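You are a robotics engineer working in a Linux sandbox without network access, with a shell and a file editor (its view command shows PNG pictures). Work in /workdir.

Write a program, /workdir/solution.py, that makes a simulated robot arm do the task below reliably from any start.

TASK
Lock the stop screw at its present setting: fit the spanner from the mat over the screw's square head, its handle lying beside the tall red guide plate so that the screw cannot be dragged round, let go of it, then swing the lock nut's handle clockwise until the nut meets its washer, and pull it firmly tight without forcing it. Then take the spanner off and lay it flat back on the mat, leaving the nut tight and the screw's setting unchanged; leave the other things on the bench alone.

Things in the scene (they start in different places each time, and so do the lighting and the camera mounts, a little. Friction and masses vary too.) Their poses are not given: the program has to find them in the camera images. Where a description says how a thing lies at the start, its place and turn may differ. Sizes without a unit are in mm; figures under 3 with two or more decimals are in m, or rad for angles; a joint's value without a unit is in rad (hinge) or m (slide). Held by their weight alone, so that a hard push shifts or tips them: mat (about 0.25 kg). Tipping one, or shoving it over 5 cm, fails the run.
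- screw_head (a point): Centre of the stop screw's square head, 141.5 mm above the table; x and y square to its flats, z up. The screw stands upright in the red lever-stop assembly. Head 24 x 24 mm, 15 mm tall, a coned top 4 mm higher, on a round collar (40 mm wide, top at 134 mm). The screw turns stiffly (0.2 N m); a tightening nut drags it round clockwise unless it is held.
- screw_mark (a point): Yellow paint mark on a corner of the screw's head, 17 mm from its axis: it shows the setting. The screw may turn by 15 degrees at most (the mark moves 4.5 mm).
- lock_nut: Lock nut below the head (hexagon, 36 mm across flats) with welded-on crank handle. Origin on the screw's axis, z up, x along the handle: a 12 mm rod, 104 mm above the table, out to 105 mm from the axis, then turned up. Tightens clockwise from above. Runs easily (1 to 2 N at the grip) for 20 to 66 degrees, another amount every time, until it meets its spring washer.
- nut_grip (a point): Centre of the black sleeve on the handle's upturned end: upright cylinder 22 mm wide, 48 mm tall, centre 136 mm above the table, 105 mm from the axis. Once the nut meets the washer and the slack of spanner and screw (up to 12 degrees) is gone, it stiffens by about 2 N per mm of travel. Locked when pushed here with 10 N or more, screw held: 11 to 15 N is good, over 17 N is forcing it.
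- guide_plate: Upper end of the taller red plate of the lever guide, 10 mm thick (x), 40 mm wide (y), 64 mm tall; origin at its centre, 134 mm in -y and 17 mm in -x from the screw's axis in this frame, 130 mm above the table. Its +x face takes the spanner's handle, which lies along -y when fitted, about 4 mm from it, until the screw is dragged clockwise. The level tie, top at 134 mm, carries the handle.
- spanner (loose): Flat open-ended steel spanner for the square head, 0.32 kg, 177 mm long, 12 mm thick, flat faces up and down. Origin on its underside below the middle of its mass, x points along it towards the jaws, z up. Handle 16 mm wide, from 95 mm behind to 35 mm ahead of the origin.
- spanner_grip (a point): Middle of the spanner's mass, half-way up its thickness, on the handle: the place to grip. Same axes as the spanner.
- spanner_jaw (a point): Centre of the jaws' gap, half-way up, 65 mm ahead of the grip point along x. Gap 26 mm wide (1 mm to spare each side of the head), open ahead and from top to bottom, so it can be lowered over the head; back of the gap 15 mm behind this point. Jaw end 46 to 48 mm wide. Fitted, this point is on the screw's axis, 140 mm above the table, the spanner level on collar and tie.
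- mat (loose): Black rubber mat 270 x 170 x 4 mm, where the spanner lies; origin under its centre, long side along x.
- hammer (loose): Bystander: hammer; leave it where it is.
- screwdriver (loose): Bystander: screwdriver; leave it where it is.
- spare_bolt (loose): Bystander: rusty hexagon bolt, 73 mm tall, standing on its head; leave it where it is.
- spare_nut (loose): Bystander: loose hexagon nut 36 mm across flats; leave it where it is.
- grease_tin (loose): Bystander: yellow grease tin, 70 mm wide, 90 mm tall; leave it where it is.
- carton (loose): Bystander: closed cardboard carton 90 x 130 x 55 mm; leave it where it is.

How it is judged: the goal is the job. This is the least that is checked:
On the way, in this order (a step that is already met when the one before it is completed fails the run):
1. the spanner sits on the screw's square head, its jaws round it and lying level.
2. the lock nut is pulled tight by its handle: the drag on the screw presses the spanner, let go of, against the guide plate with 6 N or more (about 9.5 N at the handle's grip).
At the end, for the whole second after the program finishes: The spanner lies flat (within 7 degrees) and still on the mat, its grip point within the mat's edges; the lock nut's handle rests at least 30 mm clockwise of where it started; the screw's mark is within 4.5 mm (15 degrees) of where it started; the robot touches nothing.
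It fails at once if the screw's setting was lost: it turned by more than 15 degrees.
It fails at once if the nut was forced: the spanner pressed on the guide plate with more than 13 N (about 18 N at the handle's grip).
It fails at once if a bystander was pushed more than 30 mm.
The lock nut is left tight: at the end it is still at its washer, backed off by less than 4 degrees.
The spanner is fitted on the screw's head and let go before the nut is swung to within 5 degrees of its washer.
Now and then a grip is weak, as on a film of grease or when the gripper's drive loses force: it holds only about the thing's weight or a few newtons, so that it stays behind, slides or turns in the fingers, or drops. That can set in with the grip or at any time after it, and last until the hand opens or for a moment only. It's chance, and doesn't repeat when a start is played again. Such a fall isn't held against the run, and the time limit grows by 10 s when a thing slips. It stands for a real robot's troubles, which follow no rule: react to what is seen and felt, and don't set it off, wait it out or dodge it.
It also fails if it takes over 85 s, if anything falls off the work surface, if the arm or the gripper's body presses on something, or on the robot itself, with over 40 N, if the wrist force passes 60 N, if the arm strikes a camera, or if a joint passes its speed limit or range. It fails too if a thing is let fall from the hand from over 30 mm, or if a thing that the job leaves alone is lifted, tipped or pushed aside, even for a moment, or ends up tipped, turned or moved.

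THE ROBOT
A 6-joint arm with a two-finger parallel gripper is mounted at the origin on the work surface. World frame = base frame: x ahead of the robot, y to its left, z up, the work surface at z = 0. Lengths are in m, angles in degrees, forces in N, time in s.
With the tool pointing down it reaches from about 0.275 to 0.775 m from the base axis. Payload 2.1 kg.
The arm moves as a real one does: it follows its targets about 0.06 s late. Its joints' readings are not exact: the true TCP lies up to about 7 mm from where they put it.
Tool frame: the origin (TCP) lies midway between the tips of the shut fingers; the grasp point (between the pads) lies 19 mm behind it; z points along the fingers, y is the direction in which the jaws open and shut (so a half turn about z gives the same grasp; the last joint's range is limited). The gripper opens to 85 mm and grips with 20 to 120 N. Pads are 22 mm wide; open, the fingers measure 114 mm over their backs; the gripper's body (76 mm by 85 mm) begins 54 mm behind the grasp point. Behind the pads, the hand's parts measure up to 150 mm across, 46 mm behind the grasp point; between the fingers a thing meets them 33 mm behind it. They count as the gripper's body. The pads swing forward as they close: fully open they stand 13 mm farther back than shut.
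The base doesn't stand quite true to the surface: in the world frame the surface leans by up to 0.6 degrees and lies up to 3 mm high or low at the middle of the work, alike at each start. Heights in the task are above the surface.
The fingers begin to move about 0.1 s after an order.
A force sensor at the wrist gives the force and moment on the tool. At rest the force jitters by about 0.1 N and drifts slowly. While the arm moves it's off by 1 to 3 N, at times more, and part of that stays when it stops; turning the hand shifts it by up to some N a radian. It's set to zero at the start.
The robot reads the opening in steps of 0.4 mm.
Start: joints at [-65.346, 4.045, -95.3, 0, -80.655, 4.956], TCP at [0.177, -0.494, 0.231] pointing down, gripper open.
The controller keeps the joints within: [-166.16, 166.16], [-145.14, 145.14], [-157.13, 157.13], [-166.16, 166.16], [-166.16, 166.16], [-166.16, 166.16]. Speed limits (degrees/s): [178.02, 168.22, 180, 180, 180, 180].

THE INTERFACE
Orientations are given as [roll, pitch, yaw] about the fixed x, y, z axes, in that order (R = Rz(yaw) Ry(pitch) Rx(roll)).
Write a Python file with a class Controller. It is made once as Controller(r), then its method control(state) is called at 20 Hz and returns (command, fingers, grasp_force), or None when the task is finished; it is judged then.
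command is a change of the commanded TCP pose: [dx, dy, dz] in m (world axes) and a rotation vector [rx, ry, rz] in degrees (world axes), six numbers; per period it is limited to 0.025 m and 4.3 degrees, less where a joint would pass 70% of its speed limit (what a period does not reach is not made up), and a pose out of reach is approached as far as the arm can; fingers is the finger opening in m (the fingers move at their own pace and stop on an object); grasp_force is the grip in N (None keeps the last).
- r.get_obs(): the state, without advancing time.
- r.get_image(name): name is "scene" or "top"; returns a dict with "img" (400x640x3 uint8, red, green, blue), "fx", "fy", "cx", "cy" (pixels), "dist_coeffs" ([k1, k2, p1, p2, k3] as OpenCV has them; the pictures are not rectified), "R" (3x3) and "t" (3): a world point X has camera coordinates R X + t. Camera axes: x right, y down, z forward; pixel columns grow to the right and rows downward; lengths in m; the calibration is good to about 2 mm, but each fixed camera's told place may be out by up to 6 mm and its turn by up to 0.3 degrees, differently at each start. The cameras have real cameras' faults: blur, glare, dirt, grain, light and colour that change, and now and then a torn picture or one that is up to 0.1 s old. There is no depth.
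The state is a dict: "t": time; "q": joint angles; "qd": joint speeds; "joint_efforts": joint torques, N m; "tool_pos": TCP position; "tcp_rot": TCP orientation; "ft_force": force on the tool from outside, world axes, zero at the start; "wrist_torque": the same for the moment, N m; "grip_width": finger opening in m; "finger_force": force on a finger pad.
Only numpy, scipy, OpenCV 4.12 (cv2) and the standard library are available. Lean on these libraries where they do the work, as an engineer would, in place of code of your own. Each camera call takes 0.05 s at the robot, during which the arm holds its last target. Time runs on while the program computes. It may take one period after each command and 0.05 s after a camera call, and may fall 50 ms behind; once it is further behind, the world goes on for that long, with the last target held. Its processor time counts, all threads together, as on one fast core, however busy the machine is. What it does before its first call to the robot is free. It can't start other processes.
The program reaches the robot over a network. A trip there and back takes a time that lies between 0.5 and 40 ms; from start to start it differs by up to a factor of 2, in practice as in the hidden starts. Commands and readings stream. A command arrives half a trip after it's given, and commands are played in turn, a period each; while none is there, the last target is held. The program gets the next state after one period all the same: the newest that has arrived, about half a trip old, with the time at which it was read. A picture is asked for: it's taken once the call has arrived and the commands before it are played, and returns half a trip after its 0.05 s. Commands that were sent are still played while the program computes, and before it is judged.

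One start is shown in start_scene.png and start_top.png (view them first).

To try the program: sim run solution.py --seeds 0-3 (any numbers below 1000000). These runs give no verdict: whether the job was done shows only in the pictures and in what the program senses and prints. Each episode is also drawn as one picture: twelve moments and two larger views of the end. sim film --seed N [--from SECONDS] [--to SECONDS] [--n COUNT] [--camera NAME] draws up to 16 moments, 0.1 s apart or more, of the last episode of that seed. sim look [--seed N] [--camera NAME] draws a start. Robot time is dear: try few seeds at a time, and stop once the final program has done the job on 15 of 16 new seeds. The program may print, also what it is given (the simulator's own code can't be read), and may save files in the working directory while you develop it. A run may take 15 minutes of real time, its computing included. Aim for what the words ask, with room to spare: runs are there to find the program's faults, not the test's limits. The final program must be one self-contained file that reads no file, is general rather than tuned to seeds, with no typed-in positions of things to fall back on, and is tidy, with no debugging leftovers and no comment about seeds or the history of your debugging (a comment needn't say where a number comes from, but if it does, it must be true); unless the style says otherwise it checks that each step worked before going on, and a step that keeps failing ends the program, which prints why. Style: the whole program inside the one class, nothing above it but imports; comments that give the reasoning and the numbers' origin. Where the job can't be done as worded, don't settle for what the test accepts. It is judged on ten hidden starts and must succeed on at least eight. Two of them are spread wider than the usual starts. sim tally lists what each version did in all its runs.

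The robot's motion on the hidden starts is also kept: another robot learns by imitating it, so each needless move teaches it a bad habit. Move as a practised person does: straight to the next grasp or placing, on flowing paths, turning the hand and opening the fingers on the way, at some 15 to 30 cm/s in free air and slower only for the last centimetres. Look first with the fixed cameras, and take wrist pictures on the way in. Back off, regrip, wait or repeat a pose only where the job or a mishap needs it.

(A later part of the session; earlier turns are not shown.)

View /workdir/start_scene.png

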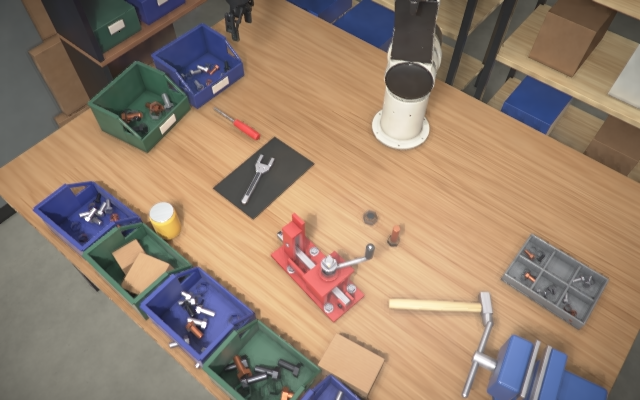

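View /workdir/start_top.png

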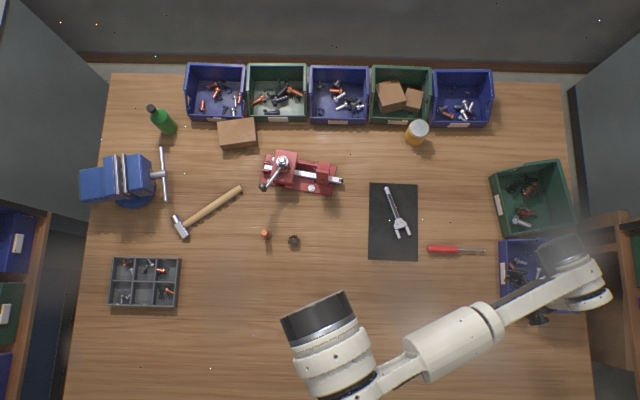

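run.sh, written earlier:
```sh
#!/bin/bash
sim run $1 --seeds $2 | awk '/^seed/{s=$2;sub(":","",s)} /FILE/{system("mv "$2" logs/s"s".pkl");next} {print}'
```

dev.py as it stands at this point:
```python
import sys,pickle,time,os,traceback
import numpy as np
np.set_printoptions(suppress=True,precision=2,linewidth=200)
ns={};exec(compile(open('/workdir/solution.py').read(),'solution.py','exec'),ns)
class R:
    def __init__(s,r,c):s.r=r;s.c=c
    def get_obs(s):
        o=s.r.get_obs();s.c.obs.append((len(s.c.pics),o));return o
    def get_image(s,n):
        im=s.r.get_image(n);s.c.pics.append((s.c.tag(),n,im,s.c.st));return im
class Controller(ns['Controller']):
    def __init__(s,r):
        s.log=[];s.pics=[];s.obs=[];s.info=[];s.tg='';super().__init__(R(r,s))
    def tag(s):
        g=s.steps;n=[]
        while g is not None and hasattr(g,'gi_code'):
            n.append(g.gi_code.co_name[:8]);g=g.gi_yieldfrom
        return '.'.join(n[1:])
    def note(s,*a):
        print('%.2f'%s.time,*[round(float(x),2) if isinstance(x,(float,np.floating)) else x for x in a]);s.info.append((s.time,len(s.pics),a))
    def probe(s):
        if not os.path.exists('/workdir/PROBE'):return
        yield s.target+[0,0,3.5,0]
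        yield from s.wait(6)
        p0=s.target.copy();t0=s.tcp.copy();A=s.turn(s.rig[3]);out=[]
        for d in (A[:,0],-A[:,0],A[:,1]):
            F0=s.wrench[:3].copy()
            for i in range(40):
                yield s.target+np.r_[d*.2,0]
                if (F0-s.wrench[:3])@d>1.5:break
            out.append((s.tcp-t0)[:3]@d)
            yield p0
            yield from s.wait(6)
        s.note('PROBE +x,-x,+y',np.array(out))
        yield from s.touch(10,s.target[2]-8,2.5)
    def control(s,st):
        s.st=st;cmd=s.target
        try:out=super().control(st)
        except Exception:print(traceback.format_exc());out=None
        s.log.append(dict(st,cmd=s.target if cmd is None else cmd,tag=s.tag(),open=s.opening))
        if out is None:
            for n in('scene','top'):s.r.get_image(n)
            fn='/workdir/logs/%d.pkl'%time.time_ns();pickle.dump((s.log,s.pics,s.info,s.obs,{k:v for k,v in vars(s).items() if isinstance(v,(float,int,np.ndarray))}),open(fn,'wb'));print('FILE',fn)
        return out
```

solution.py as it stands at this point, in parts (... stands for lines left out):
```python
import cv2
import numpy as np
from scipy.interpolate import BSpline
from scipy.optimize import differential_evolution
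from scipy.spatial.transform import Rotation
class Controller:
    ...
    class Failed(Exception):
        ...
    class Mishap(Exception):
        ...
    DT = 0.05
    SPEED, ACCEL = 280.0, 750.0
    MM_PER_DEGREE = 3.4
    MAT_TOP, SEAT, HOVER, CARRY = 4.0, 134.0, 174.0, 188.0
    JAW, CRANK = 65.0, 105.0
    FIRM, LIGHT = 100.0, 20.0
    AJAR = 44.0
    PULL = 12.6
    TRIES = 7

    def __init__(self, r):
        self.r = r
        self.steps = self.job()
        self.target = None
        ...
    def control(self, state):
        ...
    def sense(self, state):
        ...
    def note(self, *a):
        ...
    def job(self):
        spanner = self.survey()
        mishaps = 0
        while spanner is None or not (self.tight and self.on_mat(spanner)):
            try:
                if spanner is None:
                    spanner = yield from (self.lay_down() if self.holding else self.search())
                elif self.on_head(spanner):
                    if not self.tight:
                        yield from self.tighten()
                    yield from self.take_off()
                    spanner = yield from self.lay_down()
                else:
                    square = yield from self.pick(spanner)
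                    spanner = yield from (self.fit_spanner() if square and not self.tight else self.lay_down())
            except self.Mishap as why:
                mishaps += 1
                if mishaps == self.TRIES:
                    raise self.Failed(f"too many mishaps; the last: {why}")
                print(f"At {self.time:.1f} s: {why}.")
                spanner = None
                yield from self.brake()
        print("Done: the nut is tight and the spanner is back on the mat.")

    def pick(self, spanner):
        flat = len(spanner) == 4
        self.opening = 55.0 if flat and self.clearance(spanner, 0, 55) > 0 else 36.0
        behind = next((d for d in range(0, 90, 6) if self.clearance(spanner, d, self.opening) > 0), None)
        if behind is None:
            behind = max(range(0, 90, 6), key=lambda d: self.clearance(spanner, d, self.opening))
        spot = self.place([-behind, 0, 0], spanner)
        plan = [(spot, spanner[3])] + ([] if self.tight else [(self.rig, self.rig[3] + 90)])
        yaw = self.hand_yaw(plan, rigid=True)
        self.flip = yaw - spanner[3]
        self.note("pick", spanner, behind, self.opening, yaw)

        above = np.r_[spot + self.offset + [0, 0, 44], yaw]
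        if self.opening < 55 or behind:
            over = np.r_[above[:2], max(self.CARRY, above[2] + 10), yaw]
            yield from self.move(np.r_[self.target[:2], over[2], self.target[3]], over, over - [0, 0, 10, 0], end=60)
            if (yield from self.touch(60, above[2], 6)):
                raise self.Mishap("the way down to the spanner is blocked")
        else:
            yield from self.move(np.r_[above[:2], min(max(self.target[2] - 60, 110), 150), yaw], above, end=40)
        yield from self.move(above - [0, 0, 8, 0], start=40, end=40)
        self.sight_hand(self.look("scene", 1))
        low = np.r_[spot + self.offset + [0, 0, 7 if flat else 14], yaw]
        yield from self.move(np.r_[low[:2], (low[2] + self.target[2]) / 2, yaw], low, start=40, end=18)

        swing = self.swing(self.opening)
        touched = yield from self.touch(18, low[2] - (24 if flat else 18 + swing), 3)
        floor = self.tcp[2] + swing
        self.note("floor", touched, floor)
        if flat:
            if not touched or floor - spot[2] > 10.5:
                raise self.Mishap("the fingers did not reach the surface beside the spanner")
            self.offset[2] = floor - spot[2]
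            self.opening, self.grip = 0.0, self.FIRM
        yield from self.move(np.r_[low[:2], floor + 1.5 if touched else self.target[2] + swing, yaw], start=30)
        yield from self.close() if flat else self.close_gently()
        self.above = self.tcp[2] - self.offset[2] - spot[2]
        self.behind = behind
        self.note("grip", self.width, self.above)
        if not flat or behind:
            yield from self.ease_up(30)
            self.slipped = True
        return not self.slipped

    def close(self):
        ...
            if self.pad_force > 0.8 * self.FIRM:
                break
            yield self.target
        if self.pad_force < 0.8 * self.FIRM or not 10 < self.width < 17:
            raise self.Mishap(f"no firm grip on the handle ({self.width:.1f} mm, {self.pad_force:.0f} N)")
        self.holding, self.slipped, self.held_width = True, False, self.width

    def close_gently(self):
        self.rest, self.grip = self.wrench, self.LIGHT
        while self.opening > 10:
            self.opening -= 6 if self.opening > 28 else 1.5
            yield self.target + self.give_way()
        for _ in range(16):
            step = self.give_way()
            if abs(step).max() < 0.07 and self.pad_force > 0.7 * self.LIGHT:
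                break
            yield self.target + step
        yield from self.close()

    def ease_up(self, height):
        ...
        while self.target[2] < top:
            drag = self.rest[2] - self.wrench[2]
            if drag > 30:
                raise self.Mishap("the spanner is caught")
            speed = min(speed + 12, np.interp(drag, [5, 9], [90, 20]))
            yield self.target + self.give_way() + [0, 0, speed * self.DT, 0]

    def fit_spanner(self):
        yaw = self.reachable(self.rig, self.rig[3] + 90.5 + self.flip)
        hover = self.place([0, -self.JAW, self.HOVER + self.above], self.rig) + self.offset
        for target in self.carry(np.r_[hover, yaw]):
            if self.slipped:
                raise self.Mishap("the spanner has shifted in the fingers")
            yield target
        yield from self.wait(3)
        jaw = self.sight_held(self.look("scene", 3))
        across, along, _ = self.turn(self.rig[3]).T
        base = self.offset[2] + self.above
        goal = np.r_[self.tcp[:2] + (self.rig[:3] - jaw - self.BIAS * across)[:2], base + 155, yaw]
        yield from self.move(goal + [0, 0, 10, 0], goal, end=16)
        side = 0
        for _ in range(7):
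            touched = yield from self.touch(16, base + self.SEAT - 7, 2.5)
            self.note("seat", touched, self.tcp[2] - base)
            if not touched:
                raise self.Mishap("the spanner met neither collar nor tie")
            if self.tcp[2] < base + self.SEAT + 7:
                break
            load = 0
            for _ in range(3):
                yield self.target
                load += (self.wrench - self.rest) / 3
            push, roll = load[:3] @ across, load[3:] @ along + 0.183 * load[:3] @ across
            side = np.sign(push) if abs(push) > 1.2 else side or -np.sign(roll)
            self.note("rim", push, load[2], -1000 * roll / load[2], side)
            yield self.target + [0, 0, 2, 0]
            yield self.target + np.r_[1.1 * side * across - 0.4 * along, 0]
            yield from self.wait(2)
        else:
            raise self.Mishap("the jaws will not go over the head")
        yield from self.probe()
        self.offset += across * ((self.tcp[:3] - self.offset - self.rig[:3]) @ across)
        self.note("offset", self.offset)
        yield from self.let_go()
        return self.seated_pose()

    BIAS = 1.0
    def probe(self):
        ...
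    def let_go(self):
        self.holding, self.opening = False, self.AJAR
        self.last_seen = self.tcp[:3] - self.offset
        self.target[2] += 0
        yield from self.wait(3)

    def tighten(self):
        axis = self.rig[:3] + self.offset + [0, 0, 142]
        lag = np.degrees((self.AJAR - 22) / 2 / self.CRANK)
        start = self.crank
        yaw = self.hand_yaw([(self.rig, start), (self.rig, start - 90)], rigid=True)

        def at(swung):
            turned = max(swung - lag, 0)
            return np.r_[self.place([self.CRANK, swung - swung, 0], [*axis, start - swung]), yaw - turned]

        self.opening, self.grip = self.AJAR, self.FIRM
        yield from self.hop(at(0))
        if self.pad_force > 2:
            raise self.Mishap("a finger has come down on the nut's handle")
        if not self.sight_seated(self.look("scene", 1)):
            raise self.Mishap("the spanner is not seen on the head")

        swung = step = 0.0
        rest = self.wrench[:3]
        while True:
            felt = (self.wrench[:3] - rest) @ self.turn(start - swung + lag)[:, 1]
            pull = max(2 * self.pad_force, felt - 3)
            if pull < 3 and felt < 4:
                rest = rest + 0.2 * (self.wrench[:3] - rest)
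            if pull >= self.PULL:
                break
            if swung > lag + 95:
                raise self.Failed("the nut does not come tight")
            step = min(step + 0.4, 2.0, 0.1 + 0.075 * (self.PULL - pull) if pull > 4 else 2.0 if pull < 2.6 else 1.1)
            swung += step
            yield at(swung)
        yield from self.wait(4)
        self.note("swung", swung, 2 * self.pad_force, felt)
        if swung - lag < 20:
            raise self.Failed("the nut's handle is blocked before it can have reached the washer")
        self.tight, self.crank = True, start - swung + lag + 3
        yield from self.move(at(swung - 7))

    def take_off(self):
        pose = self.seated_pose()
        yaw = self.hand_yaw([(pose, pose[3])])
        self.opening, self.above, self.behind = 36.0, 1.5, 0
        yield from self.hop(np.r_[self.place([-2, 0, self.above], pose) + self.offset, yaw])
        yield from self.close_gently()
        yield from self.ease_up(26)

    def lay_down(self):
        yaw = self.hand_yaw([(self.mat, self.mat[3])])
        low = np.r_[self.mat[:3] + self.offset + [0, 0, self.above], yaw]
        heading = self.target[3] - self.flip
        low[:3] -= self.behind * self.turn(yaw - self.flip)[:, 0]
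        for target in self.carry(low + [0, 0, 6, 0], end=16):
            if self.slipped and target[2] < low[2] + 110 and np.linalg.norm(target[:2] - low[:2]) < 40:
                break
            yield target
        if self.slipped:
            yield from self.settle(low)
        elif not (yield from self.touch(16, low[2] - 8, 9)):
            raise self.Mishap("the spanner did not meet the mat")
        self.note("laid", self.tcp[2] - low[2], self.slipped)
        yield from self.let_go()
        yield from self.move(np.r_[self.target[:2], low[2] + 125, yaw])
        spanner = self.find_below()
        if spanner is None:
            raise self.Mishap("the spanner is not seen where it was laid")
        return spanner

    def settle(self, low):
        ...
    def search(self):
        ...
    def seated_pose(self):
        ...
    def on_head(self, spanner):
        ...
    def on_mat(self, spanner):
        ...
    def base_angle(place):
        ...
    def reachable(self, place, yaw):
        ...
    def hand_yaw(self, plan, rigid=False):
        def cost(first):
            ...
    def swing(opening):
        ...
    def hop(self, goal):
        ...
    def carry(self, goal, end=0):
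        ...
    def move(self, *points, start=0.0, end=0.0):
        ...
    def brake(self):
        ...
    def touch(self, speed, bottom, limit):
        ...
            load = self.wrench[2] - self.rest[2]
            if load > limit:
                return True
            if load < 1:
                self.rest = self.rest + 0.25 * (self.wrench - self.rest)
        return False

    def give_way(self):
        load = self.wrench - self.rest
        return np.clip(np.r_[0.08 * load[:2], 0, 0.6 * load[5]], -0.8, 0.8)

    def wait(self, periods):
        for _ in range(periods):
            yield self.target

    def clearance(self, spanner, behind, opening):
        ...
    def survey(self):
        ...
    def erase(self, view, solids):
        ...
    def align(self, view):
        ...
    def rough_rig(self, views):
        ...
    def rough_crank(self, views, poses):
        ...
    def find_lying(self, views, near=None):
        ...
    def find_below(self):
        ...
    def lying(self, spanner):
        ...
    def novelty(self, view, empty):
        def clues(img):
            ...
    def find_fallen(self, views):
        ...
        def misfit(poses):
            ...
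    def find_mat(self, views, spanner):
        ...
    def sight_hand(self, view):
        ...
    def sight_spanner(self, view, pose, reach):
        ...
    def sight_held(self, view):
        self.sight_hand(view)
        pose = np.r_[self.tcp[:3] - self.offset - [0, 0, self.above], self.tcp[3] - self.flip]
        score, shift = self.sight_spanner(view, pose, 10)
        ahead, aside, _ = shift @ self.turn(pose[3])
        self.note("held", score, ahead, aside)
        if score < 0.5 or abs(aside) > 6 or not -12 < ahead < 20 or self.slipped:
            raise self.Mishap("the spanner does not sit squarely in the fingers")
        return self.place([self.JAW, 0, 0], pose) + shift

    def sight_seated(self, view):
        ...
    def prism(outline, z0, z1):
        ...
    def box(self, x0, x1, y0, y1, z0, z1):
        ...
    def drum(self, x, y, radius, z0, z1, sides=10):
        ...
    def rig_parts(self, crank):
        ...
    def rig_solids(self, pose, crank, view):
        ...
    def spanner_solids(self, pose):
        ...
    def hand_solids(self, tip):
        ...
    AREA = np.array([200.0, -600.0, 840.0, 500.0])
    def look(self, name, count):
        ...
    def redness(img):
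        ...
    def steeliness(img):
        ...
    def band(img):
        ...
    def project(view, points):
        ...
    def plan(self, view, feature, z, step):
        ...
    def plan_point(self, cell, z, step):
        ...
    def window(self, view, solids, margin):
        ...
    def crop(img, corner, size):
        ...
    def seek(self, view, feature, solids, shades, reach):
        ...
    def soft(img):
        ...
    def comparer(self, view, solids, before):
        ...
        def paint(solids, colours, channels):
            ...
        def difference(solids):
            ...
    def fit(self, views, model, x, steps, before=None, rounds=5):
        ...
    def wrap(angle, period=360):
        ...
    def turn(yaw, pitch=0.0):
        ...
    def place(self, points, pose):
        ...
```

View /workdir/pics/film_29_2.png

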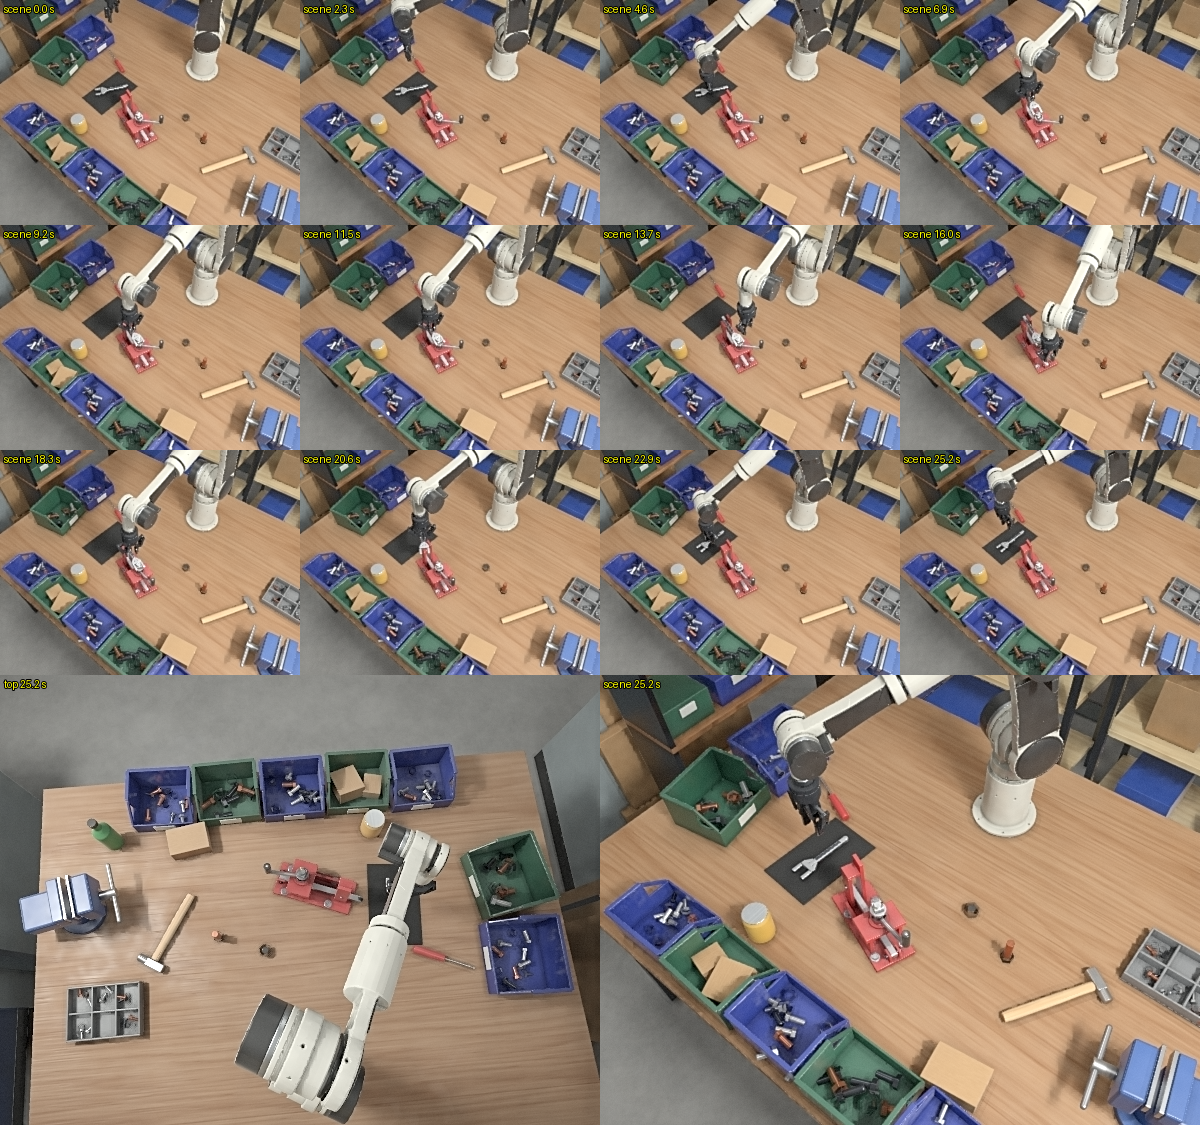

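```bash
cd /workdir; rm PROBE; python3 - <<'E'
s=open('solution.py').read()
def rep(a,b):
    global s
    assert a in s,a
    s=s.replace(a,b)
rep("""                if spanner is None:
                    spanner = yield""","""                if spanner is None:
                    yield from self.brake()
                    spanner = yield""")
rep("""                spanner = None
                yield from self.brake()
""","""                spanner = None
""")
rep("TRIES = 7","TRIES = 10");rep("PULL = 12.6","PULL = 12.3");rep("swung - 7)","swung - 9)")
rep("self.opening, self.above, self.behind = 36.0, 1.5, 0","self.opening, self.above, self.behind, self.flip = self.AJAR, 1.5, 0, yaw - pose[3]")
rep("[-2, 0, self.above]","[0, 0, self.above]")
rep("""        yield from self.close_gently()
        yield from self.ease_up(26)
""","""        away = 4.5 * self.turn(self.rig[3])[:2, 0] * self.tight
        yield from self.close_gently(away)
        yield from self.ease_up(away)
""")
rep("self.ease_up(30)","self.ease_up()")
a=s.index("    def close_gently(");b=s.index("    def fit_spanner(")
s=s[:a]+'''    def close_gently(self, pull=0.0):
        self.rest, self.grip = self.wrench, self.LIGHT
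        while self.opening > 10:
            self.opening -= 6 if self.opening > 28 else 1.5
            yield self.target + self.give_way(pull * (self.pad_force > 0.5))
        for _ in range(12):
            step = self.give_way(pull * (self.pad_force > 0.5))
            if abs(step).max() < 0.12 and self.pad_force > 0.7 * self.LIGHT:
                break
            yield self.target + step
        yield from self.close()

    def ease_up(self, pull=0.0):
        bottom, speed = self.target[2], 0
        while True:
            drag, risen = self.rest[2] - self.wrench[2], self.target[2] - bottom
            free = drag < 6 and risen > 6
            if free and risen > 26:
                return
            if drag > 40 or risen > 55:
                raise self.Mishap("the spanner is caught")
            if not free and risen > 23:
                self.slipped = True
            speed = min(speed + 20, 90) if free else 24
            yield self.target + self.give_way(pull * (not free)) + [0, 0, speed * self.DT, 0]

'''+s[b:]
rep("""    def give_way(self):
        load = self.wrench - self.rest
        return np.clip(np.r_[0.08 * load[:2], 0""","""    def give_way(self, pull=0.0):
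        load = self.wrench - self.rest
        return np.clip(np.r_[0.08 * (load[:2] + pull), 0""")
rep("[0, 0, 6, 0], end=16","[0, 0, 5, 0], end=13");rep("self.touch(16, low[2] - 8, 9)","self.touch(13, low[2] - 8, 9)")
rep("        self.target[2] += 0\n","")
open('solution.py','w').write(s)
s=open('dev.py').read()
s=s.replace("        s.log.append(","        if out is not None:out=s.inject(out)\n        s.log.append(")
s=s.replace("    def control(s,st):","""    fault=None;left=0
    def inject(s,out):
        if s.fault is None:
            s.fault=[]
            if os.path.exists('/workdir/FAULT'):
                F=eval(open('/workdir/FAULT').read());k=min(F,key=lambda k:np.hypot(*(s.rig[:2]-k)));s.fault=list(F[k]);print('FAULT',s.fault)
        if s.fault and s.fault[0][0]=='bias':s.BIAS=s.BIAS+s.fault.pop(0)[1]
        if s.fault and s.holding:
            ph,d,n=s.fault[0];dist=np.linalg.norm(s.tcp[:2]-s.offset[:2]-s.seated_pose()[:2])
            if (ph=='in' and not s.tight and dist<d) or (ph=='out' and s.tight and dist>d) or (ph=='up' and s.tight and s.tcp[2]>d) or (ph=='down' and not s.tight and dist<20 and s.tcp[2]<d):
                s.left=n;s.fault.pop(0);print('%.2f INJECT'%s.time,ph,d,n)
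        if s.left:s.left-=1;return out[0],0.017,20
        return out
    def control(s,st):""")
open('dev.py','w').write(s)
E
cat > FAULT <<'E'
{(655,147):[('in',190,4),('up',146,5)],(584,165):[('in',120,4)],(595,201):[('in',60,4)],(635,200):[('bias',2.5),('out',30,4)]}
E
./run.sh dev.py 6-9
```

```text
seed 6: ran (59.32 s, 1.97 s of it while the program computed)
  peaks (forces smoothed over 0.04 s; joint_speed as a share of its limit): {'wrist_N': 22.4, 'joint_speed': 0.45}
  printed:
    0.00 rig score 0.71
    0.00 mat score 0.64
    0.00 rig [655.06 146.99   0.   -16.41] 126.23 [-8.94 -3.91  0.  ] spanner 0.87 [ 542.73 -276.17    4.   -139.6 ] mat [ 566.73 -276.17    4.     -3.  ]
    0.00 pick [ 542.73 -276.17    4.   -139.6 ] 0 55.0 40.4
    FAULT [('in', 190, 4), ('up', 146, 5)]
    4.05 hand 0.32 [-11.26  -5.22   0.  ]
    5.10 floor True 4.78
    5.50 grip 12.8 1.85
    7.20 INJECT in 190 4
    At 7.3 s: the spanner has shifted in the fingers.
    At 7.6 s: the spanner has left the fingers.
    7.65 below 0.48 [615.76 -41.54   4.   152.79] [602.54 -48.01 190.33]
    9.92 fallen [699.52 -58.31  45.69 228.55  62.47] [-0.26 -0.25 -0.24 -0.31 -0.32 -0.26]
    9.92 pick [699.52 -58.31  45.69 228.55  62.47] 0 36.0 48.55
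    14.91 hand 0.28 [-7.7  -4.32  0.78]
    16.31 floor False 43.32
    At 18.3 s: no firm grip on the handle (0.0 mm, 0 N).
    19.26 below 0.48 [ 790.94 -158.72    4.    -82.12] [699.52 -58.31  45.69]
    21.78 fallen [612.93 -38.56  10.41 150.94  -3.23] [-0.25 -0.15 -0.31 -0.31 -0.31 -0.3 ]
    21.78 pick [612.93 -38.56  10.41 150.94  -3.23] 60 36.0 -29.06
    27.18 hand 0.34 [-6.08 -3.31  0.78]
    28.57 floor False 4.65
    29.32 grip 13.97 -4.16
    33.52 laid 6.59 True
    34.52 below 0.79 [ 571.95 -271.69    4.   -180.98] [ 627.08 -279.6     6.43]
    34.52 pick [ 571.95 -271.69    4.   -180.98] 0 55.0 -0.98
    35.69 hand 0.34 [-11.25  -4.1    0.78]
    36.74 floor True 5.09
    37.14 grip 12.8 1.92
    40.09 hand 0.31 [-5.61 -4.84  1.09]
    40.09 held 0.71 2.5 0.16
    41.84 seat True 133.9
    41.84 offset [-5.75 -4.8   1.09]
    45.39 seated 0.78 -0.47 -0.69
    47.55 swung 42.48 12.58 12.37
    50.60 INJECT up 146 5
    At 51.0 s: the spanner has left the fingers.
    51.35 seated 0.61 -2.81 -3.04
    56.65 laid -1.6 False
    57.70 below 0.82 [ 569.44 -273.84    4.     -3.61] [ 567.15 -276.56    3.9 ]
    Done: the nut is tight and the spanner is back on the mat.
seed 7: ran (63.55 s, 2.21 s of it while the program computed)
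  peaks (forces smoothed over 0.04 s; joint_speed as a share of its limit): {'wrist_N': 29.43, 'joint_speed': 0.31}
  printed:
    0.00 rig score 0.7
    0.00 mat score 0.63
    0.00 rig [583.74 165.16   0.     7.65] 167.92 [ 2.13 -5.76  0.  ] spanner 0.81 [ 489.61 -236.53    4.    -25.74] mat [ 495.61 -242.53    4.      0.  ]
    0.00 pick [ 489.61 -236.53    4.    -25.74] 0 55.0 -25.74
    FAULT [('in', 120, 4)]
    3.46 hand 0.42 [ 3.86 -2.37  0.  ]
    4.51 floor True 4.44
    4.91 grip 12.8 2.01
    6.81 INJECT in 120 4
    At 7.0 s: the spanner has shifted in the fingers.
    At 7.2 s: the spanner has left the fingers.
    7.26 below 0.41 [603.05  10.13   4.   -79.27] [572.8   36.34 189.34]
    9.72 fallen [509.31  42.73   6.74  86.82  -2.81] [-0.29 -0.27 -0.44 -0.34 -0.35 -0.35]
    9.72 pick [509.31  42.73   0.    86.82] 0 36.0 86.82
    At 14.3 s: the way down to the spanner is blocked.
    15.35 below 0.58 [508.    45.99   4.    86.88] [509.31  42.73   6.74]
    17.68 fallen [509.39  42.98   6.49  87.17  -1.84] [-0.27 -0.44 -0.44 -0.34 -0.35 -0.35]
    17.68 pick [509.39  42.98   0.    87.17] 0 36.0 87.17
    At 22.4 s: the way down to the spanner is blocked.
    23.38 below 0.58 [508.13  45.41   4.    87.08] [509.39  42.98   6.49]
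    25.70 fallen [509.14  43.32   6.02  86.75  -1.85] [-0.27 -0.44 -0.44 -0.34 -0.35 -0.35]
    25.70 pick [509.14  43.32   0.    86.75] 0 36.0 86.75
    30.80 hand 0.41 [ 2.74 -5.14  0.44]
    31.75 floor True -0.15
    32.05 grip 13.58 1.8
    33.81 hand 0.37 [ 1.34 -6.58 -0.15]
    33.81 held 0.82 -2.39 -4.33
    34.31 seat True 156.6
    34.46 rim 1.27 0.39 68.18 1.0
    34.76 seat True 155.93
    34.91 rim -0.39 4.68 15.44 1.0
    35.26 seat True 155.51
    35.41 rim -2.48 2.04 8.29 -1.0
    35.76 seat True 154.71
    35.91 rim -1.51 5.14 13.8 -1.0
    36.26 seat True 154.57
    36.41 rim -1.45 5.14 15.02 -1.0
    36.76 seat True 154.46
    36.91 rim -1.38 5.38 10.27 -1.0
    37.26 seat True 154.35
    37.41 rim -2.33 7.83 8.94 -1.0
    At 37.6 s: the jaws will not go over the head.
    40.91 laid -1.19 False
    41.96 below 0.74 [ 494.28 -240.94    4.     -0.31] [ 496.73 -243.37    4.61]
    41.96 pick [ 494.28 -240.94    4.     -0.31] 0 55.0 -0.31
    43.02 hand 0.39 [ 1.13 -6.16 -0.15]
    44.08 floor True 4.44
    44.48 grip 12.8 1.93
    47.33 hand 0.37 [ 1.6  -6.27  0.44]
    47.33 held 0.82 3.83 -1.35
    48.17 seat True 147.74
    48.33 rim 0.65 6.52 12.82 1.0
    48.67 seat True 147.35
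    48.83 rim 0.29 -0.37 -119.16 1.0
    49.98 seat True 134.13
    49.98 offset [ 2.08 -6.2   0.44]
    51.73 seated 0.75 0.96 -1.77
    54.63 swung 72.94 12.21 11.21
    60.93 laid 0.66 False
    61.93 below 0.77 [ 491.99 -239.83    4.     -1.03] [ 495.93 -242.81    6.16]
    Done: the nut is tight and the spanner is back on the mat.
seed 8: ran (20.85 s, 1.02 s of it while the program computed)
  peaks (forces smoothed over 0.04 s; joint_speed as a share of its limit): {'wrist_N': 18.82, 'joint_speed': 0.31}
  printed:
    0.00 rig score 0.74
    0.00 mat score 0.61
    0.00 rig [594.93 200.85   0.    24.69] 152.03 [-7.3  -2.08  0.  ] spanner 0.96 [ 525.93 -401.26    4.    140.83] mat [ 501.93 -401.26    4.      0.  ]
    0.00 pick [ 525.93 -401.26    4.    140.83] 0 55.0 -39.17
    FAULT [('in', 60, 4)]
    3.38 hand 0.19 [-10.25  -0.6    0.  ]
    4.38 floor True 5.18
    4.78 grip 12.8 1.96
    7.17 INJECT in 60 4
    At 7.3 s: the spanner has shifted in the fingers.
    At 7.6 s: the spanner has left the fingers.
    7.72 seated 0.59 -3.2 2.12
    9.12 seated 0.6 -3.02 2.13
    11.53 swung 59.45 12.34 11.69
    18.23 laid 0.9 False
    19.23 below 0.98 [ 506.05 -399.45    4.   -179.58] [ 502.34 -401.62    6.4 ]
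    Done: the nut is tight and the spanner is back on the mat.
seed 9: ran (64.85 s, 2.8 s of it while the program computed)
  peaks (forces smoothed over 0.04 s; joint_speed as a share of its limit): {'wrist_N': 25.79, 'joint_speed': 0.41}
  printed:
    0.00 rig score 0.74
    0.00 mat score 0.53
    0.00 rig [634.74 200.33   0.    17.31] 145.8 [ 6.35 -6.45  0.  ] spanner 0.85 [ 601.24 -250.28    4.     -6.17] mat [ 601.24 -238.28    4.      0.  ]
    0.00 pick [ 601.24 -250.28    4.     -6.17] 0 55.0 -6.17
    FAULT [('bias', 2.5), ('out', 30, 4)]
    3.88 hand 0.36 [ -0.94 -10.07   0.  ]
    4.88 floor True 5.31
    5.28 grip 12.8 1.97
    8.34 hand 0.36 [ 1.22 -8.35  1.31]
    8.34 held 0.81 3.11 -1.55
    9.19 seat True 147.57
    9.34 rim 0.0 5.7 7.95 1.0
    10.54 seat True 133.79
    10.54 offset [-1.95 -9.34  1.31]
    12.09 seated 0.82 -1.29 -1.36
    14.34 swung 51.36 12.31 10.22
    18.14 INJECT out 30 4
    At 18.5 s: the spanner has left the fingers.
    18.84 below 0.53 [767.67  33.28   4.    96.65] [637.77  15.89 191.24]
    21.31 fallen [584.11  68.51   3.89 108.72  -1.13] [-0.28 -0.27 -0.39 -0.34 -0.34 -0.34]
    21.31 pick [584.11  68.51   0.   108.72] 0 36.0 108.72
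    At 26.2 s: the way down to the spanner is blocked.
    27.23 below 0.51 [583.1   69.89   4.   107.23] [584.11  68.51   3.89]
    30.75 fallen [584.28  67.72   3.51 108.6   -1.31] [-0.28 -0.28 -0.39 -0.28 -0.34 -0.34]
    30.75 pick [584.28  67.72   0.   108.6 ] 0 36.0 -71.4
    At 35.6 s: the way down to the spanner is blocked.
    36.63 below 0.52 [583.18  69.91   4.   107.33] [584.28  67.72   3.51]
    39.15 fallen [584.59  68.06   3.74 108.54  -1.23] [-0.26 -0.4  -0.27 -0.34 -0.34 -0.23]
    39.15 pick [584.59  68.06   0.   108.54] 78 36.0 -71.46
    44.38 hand 0.43 [ 1.45 -7.67  1.31]
    45.33 floor True 0.64
    45.63 grip 12.8 1.65
    50.48 laid 0.83 True
    51.48 below 0.79 [ 609.26 -231.41    4.   -178.39] [ 679.45 -238.6     6.48]
    At 51.5 s: the spanner is not seen where it was laid.
    52.29 below 0.79 [ 609.35 -231.44    4.   -178.38] [ 679.45 -238.6     6.48]
    54.56 fallen [ 566.44 -235.53    5.87  278.05   64.99] [-0.47 -0.5  -0.5  -0.5  -0.51 -0.51]
    54.56 pick [ 566.44 -235.53    5.87  278.05   64.99] 0 36.0 -81.95
    59.48 hand 0.3 [ -1.35 -10.27   0.64]
    60.18 floor True 16.59
    At 62.2 s: no firm grip on the handle (0.0 mm, 0 N).
    63.23 below 0.79 [ 609.27 -231.47    4.   -178.32] [ 566.44 -235.53    5.87]
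    Done: the nut is tight and the spanner is back on the mat.
seed 6 drawn, picture: /workdir/pics/film_33_6.png
seed 7 drawn, picture: /workdir/pics/film_33_7.png
seed 8 drawn, picture: /workdir/pics/film_33_8.png
seed 9 drawn, picture: /workdir/pics/film_33_9.png
4 run
```

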